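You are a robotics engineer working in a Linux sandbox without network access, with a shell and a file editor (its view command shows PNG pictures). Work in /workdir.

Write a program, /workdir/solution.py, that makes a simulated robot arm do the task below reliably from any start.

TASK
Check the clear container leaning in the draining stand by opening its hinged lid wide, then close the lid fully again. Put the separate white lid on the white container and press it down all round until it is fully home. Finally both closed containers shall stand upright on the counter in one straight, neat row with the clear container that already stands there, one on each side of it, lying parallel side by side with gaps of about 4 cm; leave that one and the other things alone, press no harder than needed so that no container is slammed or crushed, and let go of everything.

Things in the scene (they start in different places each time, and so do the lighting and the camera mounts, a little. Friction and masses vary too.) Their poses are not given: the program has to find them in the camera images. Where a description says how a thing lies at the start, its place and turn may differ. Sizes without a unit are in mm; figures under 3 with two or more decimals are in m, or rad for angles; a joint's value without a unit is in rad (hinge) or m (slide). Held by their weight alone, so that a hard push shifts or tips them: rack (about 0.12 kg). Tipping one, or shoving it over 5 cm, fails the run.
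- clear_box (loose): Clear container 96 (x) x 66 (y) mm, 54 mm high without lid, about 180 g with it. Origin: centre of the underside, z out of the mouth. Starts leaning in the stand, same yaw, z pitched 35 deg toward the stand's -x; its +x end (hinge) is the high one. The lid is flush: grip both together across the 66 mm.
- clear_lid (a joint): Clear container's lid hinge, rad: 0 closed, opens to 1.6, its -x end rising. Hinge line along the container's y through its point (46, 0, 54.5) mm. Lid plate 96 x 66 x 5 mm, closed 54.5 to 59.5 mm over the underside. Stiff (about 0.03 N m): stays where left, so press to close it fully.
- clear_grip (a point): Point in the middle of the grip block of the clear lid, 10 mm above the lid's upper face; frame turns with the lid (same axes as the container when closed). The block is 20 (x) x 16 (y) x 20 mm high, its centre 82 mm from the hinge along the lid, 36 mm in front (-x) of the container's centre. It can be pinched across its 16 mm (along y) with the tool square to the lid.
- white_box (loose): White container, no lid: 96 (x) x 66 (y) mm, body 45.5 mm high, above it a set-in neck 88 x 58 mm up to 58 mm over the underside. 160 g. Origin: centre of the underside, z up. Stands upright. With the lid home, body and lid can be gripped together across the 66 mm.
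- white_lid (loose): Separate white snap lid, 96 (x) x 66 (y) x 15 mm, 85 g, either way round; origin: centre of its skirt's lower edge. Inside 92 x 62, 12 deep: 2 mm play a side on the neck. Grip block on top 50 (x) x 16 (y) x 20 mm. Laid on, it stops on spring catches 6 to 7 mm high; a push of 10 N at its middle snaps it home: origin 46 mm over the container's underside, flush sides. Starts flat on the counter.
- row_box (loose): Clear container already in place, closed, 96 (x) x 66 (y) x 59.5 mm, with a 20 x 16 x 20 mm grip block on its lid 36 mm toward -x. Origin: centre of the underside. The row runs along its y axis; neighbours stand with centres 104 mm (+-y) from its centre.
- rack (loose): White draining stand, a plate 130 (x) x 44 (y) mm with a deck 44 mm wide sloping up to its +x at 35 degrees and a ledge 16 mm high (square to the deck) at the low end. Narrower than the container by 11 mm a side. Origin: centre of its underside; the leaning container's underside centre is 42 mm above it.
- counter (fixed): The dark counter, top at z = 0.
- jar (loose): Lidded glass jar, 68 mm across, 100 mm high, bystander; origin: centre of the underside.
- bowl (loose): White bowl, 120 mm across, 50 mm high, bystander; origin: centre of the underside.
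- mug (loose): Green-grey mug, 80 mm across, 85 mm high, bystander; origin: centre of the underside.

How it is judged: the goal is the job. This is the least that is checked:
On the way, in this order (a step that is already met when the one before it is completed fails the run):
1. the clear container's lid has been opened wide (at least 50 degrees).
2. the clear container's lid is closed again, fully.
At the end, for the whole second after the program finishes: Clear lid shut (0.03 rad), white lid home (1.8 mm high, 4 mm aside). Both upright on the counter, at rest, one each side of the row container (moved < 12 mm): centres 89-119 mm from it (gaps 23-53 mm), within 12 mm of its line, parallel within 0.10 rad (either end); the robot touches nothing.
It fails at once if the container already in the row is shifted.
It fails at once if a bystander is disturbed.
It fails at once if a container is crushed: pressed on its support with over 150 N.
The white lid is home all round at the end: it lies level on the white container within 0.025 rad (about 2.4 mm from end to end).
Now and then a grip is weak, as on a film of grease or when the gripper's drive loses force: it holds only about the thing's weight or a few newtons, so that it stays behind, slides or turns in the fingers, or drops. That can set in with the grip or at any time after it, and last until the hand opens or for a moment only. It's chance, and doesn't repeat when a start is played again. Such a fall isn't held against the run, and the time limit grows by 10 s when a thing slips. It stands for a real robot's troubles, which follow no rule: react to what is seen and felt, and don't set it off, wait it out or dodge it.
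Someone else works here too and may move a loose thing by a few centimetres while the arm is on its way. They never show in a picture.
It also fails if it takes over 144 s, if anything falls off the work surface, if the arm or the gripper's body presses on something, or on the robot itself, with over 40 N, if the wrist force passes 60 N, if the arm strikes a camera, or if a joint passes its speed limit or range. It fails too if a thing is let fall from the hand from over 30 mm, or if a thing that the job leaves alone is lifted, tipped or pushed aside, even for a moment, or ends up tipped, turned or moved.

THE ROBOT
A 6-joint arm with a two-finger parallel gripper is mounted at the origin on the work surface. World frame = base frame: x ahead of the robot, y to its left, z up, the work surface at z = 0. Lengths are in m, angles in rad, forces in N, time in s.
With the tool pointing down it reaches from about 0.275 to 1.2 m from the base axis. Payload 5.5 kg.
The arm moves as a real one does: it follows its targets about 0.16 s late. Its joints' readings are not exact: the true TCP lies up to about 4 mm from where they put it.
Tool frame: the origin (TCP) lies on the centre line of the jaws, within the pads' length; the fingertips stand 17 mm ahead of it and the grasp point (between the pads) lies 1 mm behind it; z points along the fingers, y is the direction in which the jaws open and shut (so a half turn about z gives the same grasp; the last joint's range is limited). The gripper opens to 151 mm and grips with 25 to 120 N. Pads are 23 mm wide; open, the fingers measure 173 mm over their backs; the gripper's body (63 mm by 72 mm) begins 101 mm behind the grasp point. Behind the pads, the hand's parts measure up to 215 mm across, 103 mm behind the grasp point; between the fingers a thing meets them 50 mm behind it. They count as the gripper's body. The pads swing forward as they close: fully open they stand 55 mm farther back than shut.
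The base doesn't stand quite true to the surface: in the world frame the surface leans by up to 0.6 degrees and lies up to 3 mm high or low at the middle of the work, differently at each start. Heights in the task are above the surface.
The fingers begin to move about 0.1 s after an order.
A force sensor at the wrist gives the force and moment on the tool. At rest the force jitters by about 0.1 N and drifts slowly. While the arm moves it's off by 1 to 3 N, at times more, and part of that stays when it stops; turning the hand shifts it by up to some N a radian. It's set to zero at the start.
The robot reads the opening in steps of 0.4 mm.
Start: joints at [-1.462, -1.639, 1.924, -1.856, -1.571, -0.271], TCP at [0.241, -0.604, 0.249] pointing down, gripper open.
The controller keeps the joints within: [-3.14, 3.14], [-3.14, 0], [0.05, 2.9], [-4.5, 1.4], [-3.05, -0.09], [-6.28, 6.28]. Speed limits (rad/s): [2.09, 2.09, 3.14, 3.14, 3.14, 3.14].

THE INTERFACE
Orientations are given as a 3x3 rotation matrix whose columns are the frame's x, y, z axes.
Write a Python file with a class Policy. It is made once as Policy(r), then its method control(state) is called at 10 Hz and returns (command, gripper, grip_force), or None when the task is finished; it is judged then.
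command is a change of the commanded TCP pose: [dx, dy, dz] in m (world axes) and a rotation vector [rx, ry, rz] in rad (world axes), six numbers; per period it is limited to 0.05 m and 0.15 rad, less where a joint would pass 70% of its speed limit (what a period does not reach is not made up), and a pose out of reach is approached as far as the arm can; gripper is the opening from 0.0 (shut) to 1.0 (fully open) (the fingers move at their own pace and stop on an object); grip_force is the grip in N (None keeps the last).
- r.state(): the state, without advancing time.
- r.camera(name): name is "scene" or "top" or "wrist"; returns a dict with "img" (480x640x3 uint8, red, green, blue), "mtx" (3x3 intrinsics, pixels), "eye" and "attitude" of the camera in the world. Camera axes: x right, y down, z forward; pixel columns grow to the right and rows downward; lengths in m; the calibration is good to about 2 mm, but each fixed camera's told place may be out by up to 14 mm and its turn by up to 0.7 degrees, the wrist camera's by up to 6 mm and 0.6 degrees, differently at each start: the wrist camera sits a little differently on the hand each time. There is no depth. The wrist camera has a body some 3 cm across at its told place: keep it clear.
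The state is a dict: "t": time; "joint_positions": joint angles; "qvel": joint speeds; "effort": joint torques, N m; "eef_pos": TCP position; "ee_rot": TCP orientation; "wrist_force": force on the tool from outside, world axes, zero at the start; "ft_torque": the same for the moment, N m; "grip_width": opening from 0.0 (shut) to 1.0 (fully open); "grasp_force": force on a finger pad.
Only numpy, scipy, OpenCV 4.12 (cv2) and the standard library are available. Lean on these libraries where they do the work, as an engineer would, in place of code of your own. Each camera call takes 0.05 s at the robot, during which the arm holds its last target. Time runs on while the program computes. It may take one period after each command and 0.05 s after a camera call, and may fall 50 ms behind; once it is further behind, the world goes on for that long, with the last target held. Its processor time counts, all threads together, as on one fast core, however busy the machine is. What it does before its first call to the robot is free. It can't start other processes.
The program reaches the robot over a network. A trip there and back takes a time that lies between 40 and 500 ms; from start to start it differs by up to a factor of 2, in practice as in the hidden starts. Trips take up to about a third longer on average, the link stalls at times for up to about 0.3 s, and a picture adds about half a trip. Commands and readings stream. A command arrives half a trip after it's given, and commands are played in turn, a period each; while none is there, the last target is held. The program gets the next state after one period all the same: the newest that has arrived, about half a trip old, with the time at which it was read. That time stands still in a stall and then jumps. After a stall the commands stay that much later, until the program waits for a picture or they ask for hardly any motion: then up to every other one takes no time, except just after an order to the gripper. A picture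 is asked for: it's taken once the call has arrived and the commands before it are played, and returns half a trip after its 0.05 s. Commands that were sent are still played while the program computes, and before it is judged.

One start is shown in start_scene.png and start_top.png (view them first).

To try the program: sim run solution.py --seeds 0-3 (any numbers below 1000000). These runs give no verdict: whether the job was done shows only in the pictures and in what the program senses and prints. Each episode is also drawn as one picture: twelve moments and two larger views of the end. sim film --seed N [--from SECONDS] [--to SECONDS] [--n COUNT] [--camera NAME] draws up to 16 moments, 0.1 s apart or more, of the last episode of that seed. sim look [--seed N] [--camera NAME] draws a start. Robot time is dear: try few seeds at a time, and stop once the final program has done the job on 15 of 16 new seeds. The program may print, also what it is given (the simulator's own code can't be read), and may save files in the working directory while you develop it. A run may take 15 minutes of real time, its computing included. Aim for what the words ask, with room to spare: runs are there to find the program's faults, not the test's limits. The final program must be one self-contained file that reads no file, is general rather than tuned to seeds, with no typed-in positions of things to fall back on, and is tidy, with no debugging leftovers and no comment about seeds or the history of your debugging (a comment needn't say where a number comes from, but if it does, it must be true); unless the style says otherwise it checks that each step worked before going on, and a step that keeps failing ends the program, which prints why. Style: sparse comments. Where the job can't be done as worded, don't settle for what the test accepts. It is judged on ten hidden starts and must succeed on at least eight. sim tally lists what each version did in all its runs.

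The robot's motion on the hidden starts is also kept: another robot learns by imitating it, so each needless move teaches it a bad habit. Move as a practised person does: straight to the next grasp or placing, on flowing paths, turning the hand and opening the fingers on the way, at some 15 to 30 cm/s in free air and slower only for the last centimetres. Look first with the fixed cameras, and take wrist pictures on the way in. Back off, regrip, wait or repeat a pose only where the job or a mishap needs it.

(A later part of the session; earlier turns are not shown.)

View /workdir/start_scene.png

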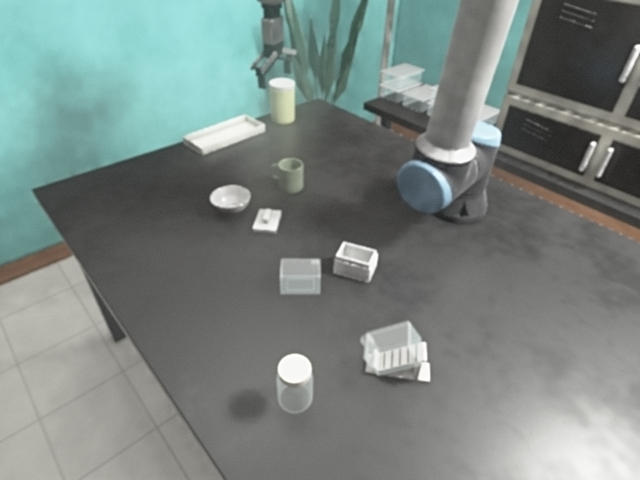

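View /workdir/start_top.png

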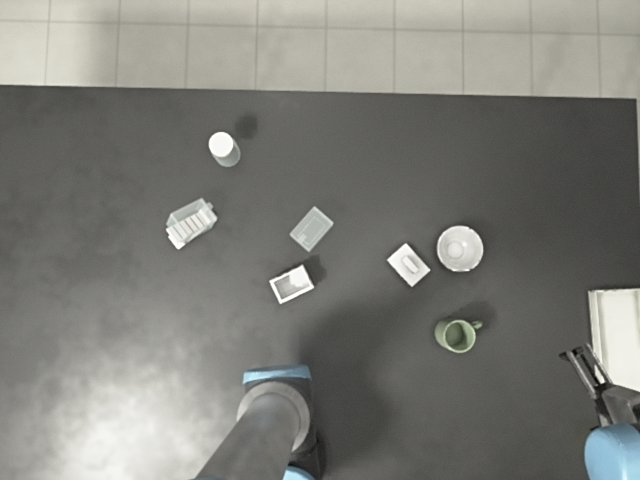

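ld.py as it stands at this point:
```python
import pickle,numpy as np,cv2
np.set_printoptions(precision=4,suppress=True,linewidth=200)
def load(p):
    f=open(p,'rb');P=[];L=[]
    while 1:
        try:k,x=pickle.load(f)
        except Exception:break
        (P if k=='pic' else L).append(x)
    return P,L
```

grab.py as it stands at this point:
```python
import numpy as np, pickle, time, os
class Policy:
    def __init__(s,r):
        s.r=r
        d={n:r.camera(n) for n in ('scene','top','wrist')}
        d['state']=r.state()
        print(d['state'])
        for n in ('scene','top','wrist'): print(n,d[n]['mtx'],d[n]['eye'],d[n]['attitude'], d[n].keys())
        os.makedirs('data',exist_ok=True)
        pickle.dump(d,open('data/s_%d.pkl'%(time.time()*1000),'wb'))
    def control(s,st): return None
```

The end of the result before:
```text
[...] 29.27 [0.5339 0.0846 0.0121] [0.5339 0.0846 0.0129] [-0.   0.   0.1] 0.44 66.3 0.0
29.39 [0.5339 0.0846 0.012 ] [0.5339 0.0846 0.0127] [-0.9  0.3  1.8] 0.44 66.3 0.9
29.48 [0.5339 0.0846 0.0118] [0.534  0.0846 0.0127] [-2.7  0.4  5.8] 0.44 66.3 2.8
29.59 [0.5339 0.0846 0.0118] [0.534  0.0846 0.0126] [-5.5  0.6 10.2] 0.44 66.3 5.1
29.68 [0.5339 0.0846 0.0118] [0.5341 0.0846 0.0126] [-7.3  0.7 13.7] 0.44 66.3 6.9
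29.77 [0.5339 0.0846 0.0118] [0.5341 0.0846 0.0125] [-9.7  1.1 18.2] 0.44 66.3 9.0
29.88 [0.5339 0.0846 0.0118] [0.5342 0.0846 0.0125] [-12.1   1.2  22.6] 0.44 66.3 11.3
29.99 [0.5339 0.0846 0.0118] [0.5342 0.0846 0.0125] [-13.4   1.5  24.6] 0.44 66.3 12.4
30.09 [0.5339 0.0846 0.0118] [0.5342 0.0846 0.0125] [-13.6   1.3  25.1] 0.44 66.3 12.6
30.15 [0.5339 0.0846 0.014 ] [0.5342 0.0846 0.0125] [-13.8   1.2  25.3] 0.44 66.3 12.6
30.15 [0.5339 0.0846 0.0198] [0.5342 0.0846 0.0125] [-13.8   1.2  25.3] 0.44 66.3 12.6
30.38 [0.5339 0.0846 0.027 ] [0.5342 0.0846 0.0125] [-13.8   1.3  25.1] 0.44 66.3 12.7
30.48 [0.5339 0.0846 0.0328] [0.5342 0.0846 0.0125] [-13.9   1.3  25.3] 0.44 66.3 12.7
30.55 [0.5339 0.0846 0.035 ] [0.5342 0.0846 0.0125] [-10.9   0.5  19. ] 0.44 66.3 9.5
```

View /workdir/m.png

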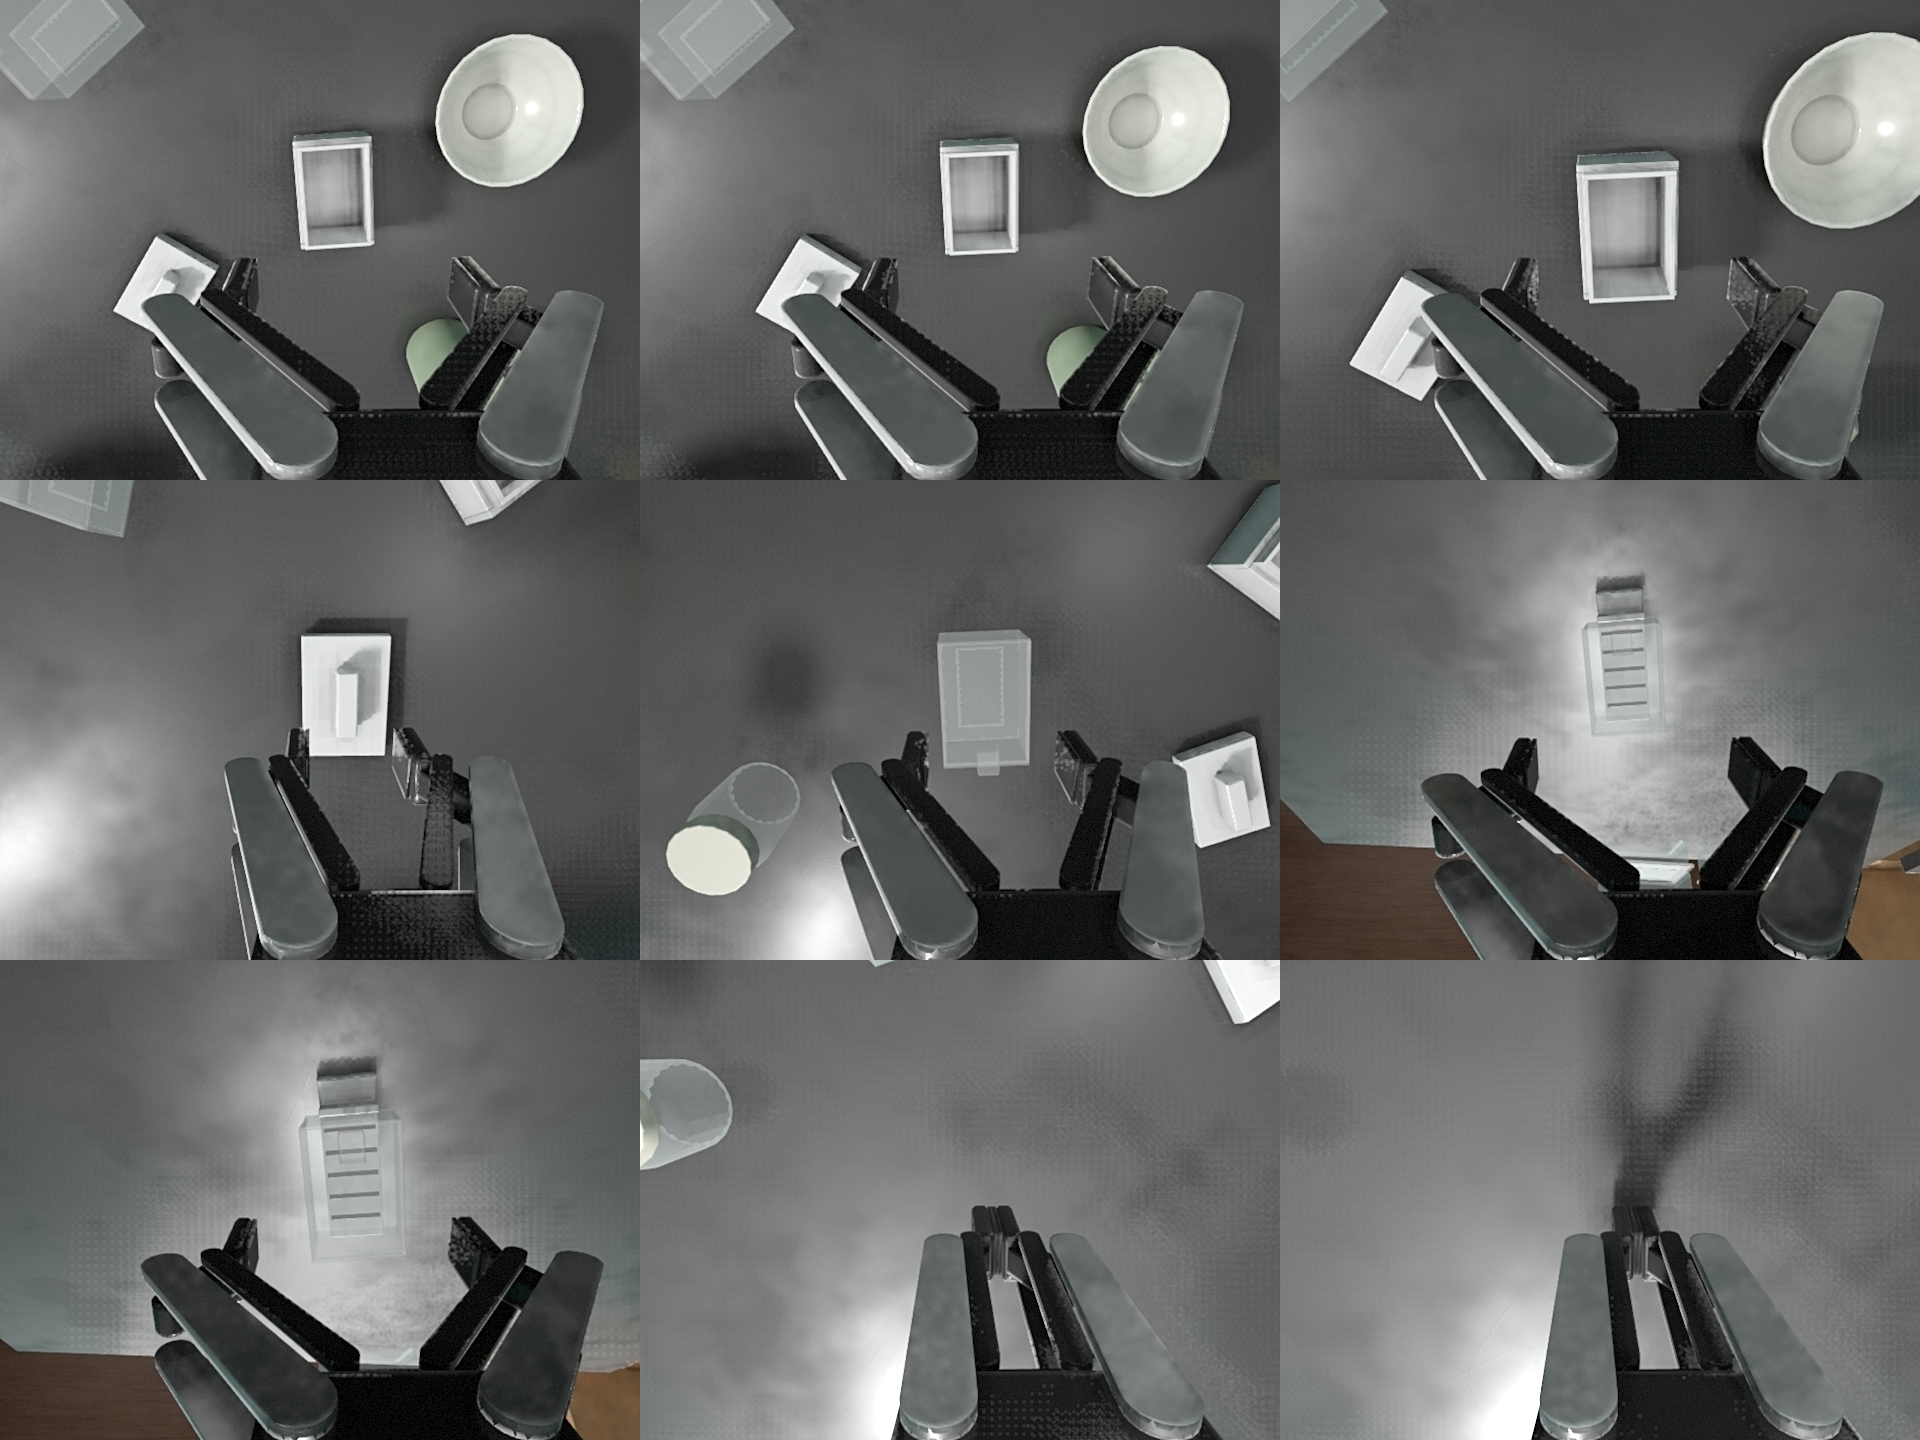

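```bash
cd /workdir; cat > t1.py <<'E'
from ld import *
P,L=load('data/probe.pkl'); D={p['tag']:p for p in P}
def crop(p,x0,y0,x1,y1,k,gam=1,pads=True):
    im=p['img'][y0:y1,x0:x1,::-1]; im=(255*(im/255.)**gam).astype(np.uint8); im=cv2.resize(im,None,fx=k,fy=k,interpolation=cv2.INTER_CUBIC)
    st=p['state']; w=st['grip_width']*.151; tip=.017-.08*(1-np.sqrt(1-(w/.16)**2))
    if pads:
      for s in(-1,1):
        for q in [(.0115,s*w/2,tip),(-.0115,s*w/2,tip),(.0115,s*w/2,tip-.03),(.0115,s*(w/2+.011),tip)]:
            X=p['attitude'].T@(st['eef_pos']+st['ee_rot']@q-p['eye']); u=p['mtx']@X/X[2]
            cv2.circle(im,(int((u[0]-x0+.5)*k),int((u[1]-y0+.5)*k)),3,(0,0,255),-1)
    return im
cv2.imwrite('m.png',np.vstack([crop(D[t],210,235,530,335,5,.6) for t in('wb_lo','row','rack_lo')]))
cv2.imwrite('m2.png',np.hstack([crop(D[t],280,y,410,y+180,4,1,False) for t,y in(('wb_lo',135),('wl',130),('row',130),('rack_lo',130))]))
def fk(q,d1,a2,a3,d4,d5,d6):
    T=np.diag([-1,-1,1,1.])
    for th,d,a,al in zip(q,(d1,0,0,d4,d5,d6),(0,a2,a3,0,0,0),(np.pi/2,0,0,np.pi/2,-np.pi/2,0)):
        c,s,ca,sa=np.cos(th),np.sin(th),np.cos(al),np.sin(al)
        T=T@np.array([[c,-s*ca,s*sa,a*c],[s,c*ca,-c*sa,a*s],[0,sa,ca,d],[0,0,0,1]])
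    return T
for l in L[::60]:
    T=fk(l['joint_positions'],.1807,-.6127,-.57155,.17415,.11985,.11655)
    print(l['joint_positions'],T[:3,:3].T@(l['eef_pos']-T[:3,3]),(T[:3,:3].T@l['ee_rot']).ravel())
p=D['wb_hi'];print(p['state']['ee_rot'].T@p['attitude'])
E
python3 t1.py
```

View /workdir/m.png

View /workdir/m2.png

```text
[-1.462  -1.6387  1.9242 -1.8563 -1.5708 -0.271 ] [0.     0.0004 0.2655] [ 0.  1.  0. -1.  0. -0. -0. -0.  1.]
[-0.5866 -1.8175  2.2701 -2.0234 -1.5708  0.0871] [0.0002 0.0004 0.2654] [ 0.  1. -0. -1.  0. -0. -0.  0.  1.]
[-0.1706 -1.6237  2.3569 -2.3031 -1.5708  1.0295] [0.0003 0.     0.2652] [ 0.  1. -0. -1.  0. -0. -0.  0.  1.]
[-0.1705 -1.6312  2.3524 -2.2924 -1.5708  1.0295] [0.0003 0.     0.2652] [ 0.  1. -0. -1.  0. -0. -0.  0.  1.]
[[-0.0004 -0.944  -0.3298]
 [ 1.     -0.0002 -0.0005]
 [ 0.0003 -0.3298  0.944 ]]
```

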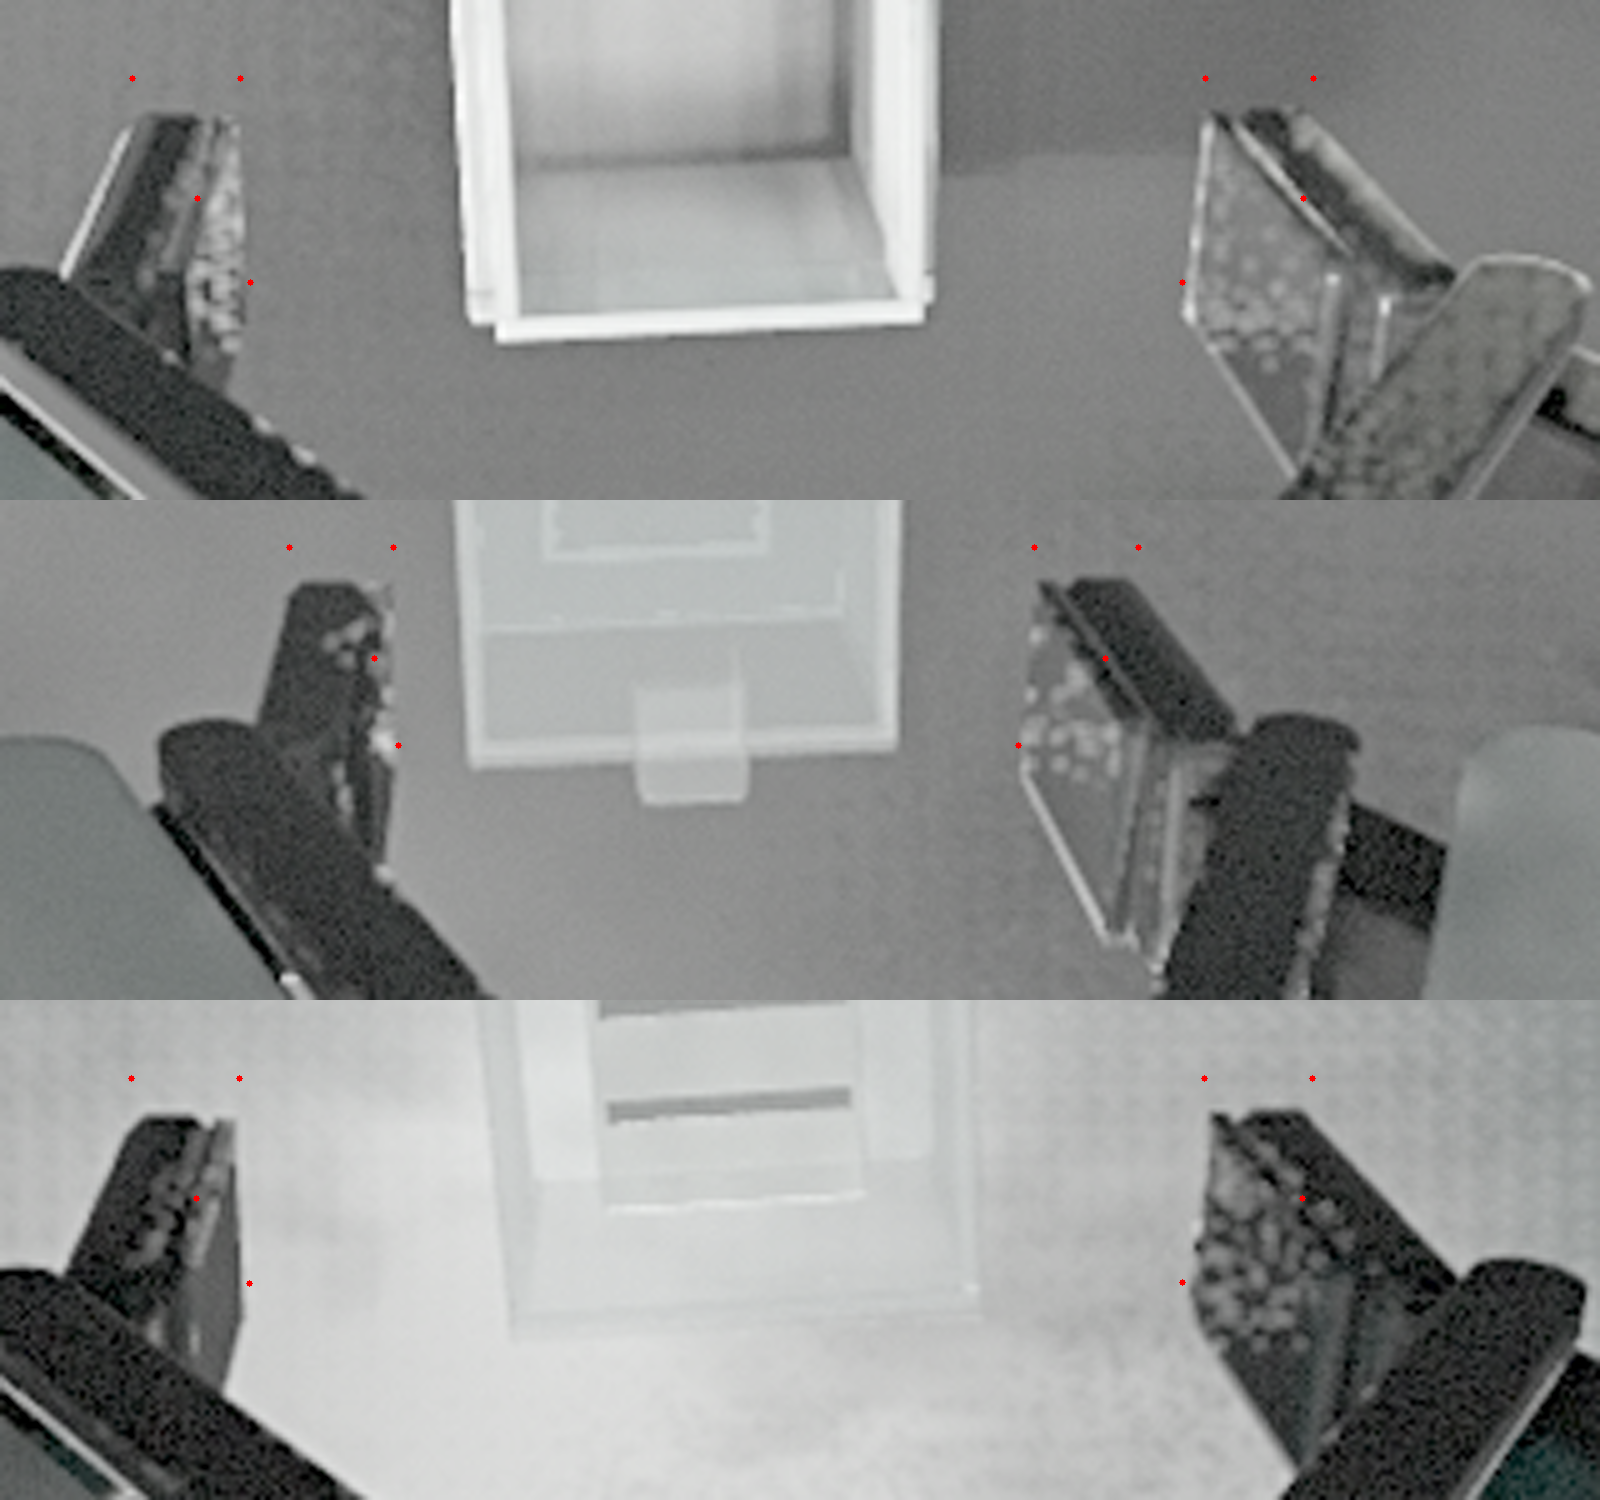

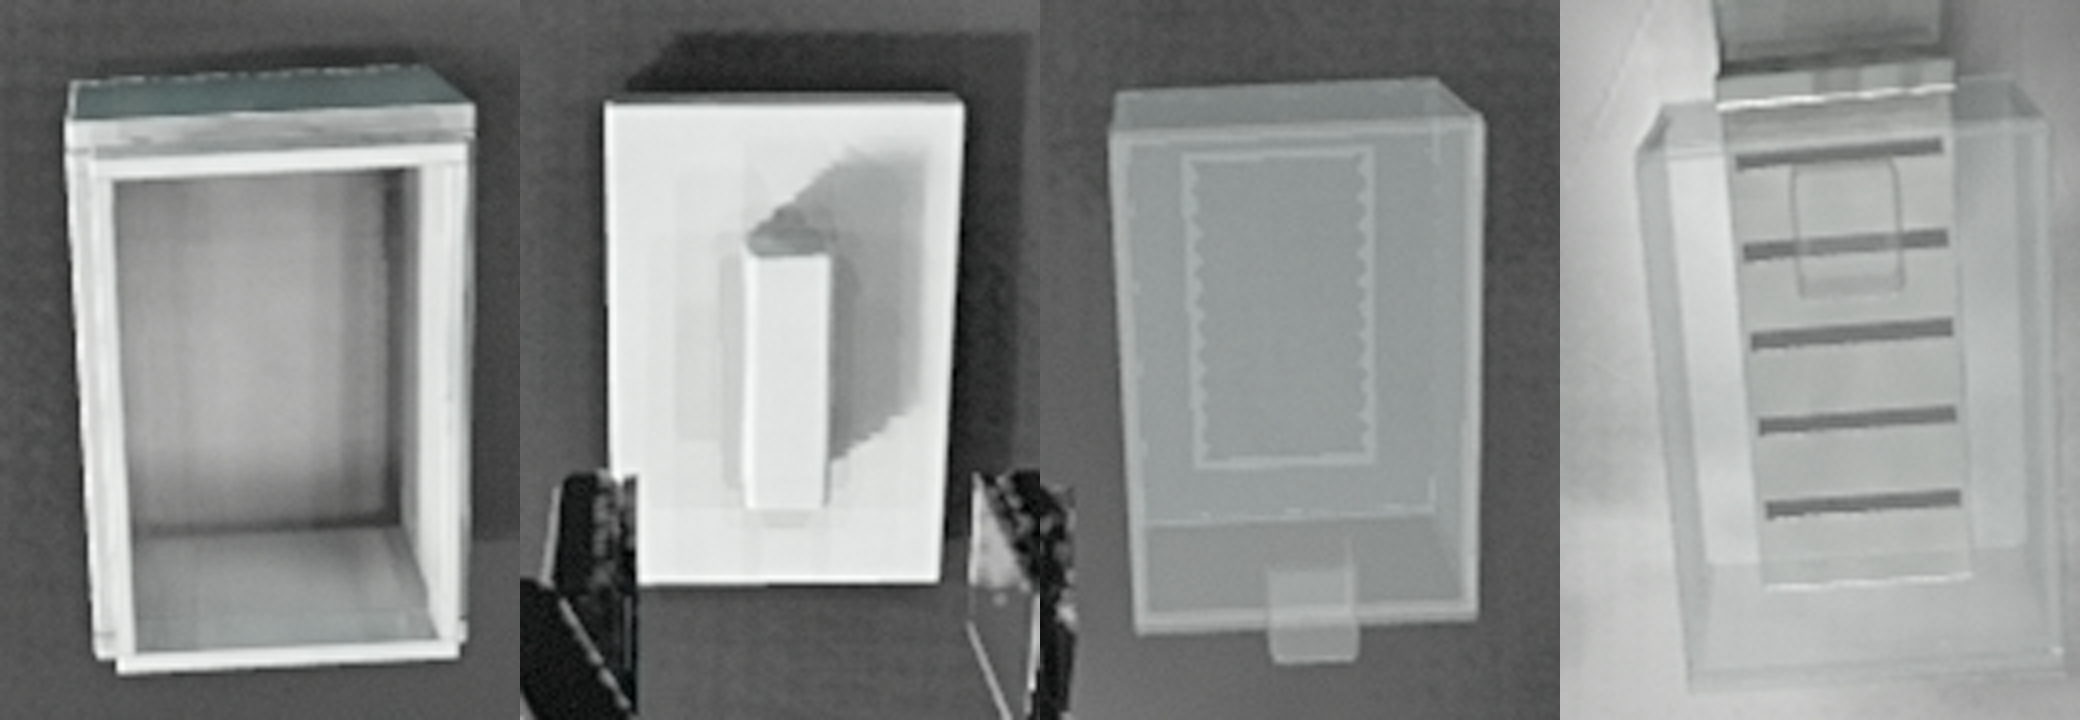

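```bash
cd /workdir; sim run grab.py --seeds 2-23 | grep -E "^seed" | tr '\n' ' '; python3 - <<'E'
import glob,os
f=sorted(glob.glob('data/s_*.pkl')); print(len(f))
import pickle,cv2,numpy as np
T=[cv2.imread(f'looks/top_{i}.png')[...,::-1].astype(int) for i in range(40)]
for p in f:
    d=pickle.load(open(p,'rb')); e=[np.abs(t-d['top']['img']).mean() for t in T]; i=int(np.argmin(e)); print(i,round(e[i],1),end='; '); os.rename(p,f'data/start_{i}.pkl')
I=[pickle.load(open(f'data/start_{i}.pkl','rb'))['wrist']['img'][240:,:,::-1] for i in range(12)]
cv2.imwrite('m.png',np.vstack([np.hstack(I[i:i+3]) for i in (0,3,6,9)]))
I=[pickle.load(open(f'data/start_{i}.pkl','rb'))['scene']['img'][130:460,140:560,::-1] for i in range(16)]
cv2.imwrite('m2.png',np.vstack([np.hstack(I[i:i+4]) for i in (0,4,8,12)]))
E
```

View /workdir/m.png

View /workdir/m2.png

```text
seed 2: ran (3.34 s) seed 3: ran (2.96 s) seed 4: ran (3.27 s) seed 5: ran (2.85 s) seed 6: ran (3.1 s) seed 7: ran (3.29 s) seed 8: ran (3.18 s) seed 9: ran (3.1 s) seed 10: ran (3.53 s) seed 11: ran (3.44 s) seed 12: ran (2.8 s) seed 13: ran (3.42 s) seed 14: ran (3.38 s) seed 15: ran (2.83 s) seed 16: ran (3.79 s) seed 17: ran (3.29 s) seed 18: ran (3.58 s) seed 19: ran (3.11 s) seed 20: ran (2.99 s) seed 21: ran (3.13 s) seed 22: ran (3.66 s) seed 23: ran (2.82 s) 24
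0 1.5; 1 1.6; 3 1.6; 5 1.6; 2 1.6; 4 1.6; 6 1.6; 7 1.6; 8 1.7; 9 1.5; 11 1.6; 12 1.6; 10 1.6; 13 1.6; 15 1.6; 14 1.6; 16 1.6; 17 1.5; 19 1.6; 18 1.7; 20 1.5; 21 1.6; 23 1.6; 22 1.6;
```

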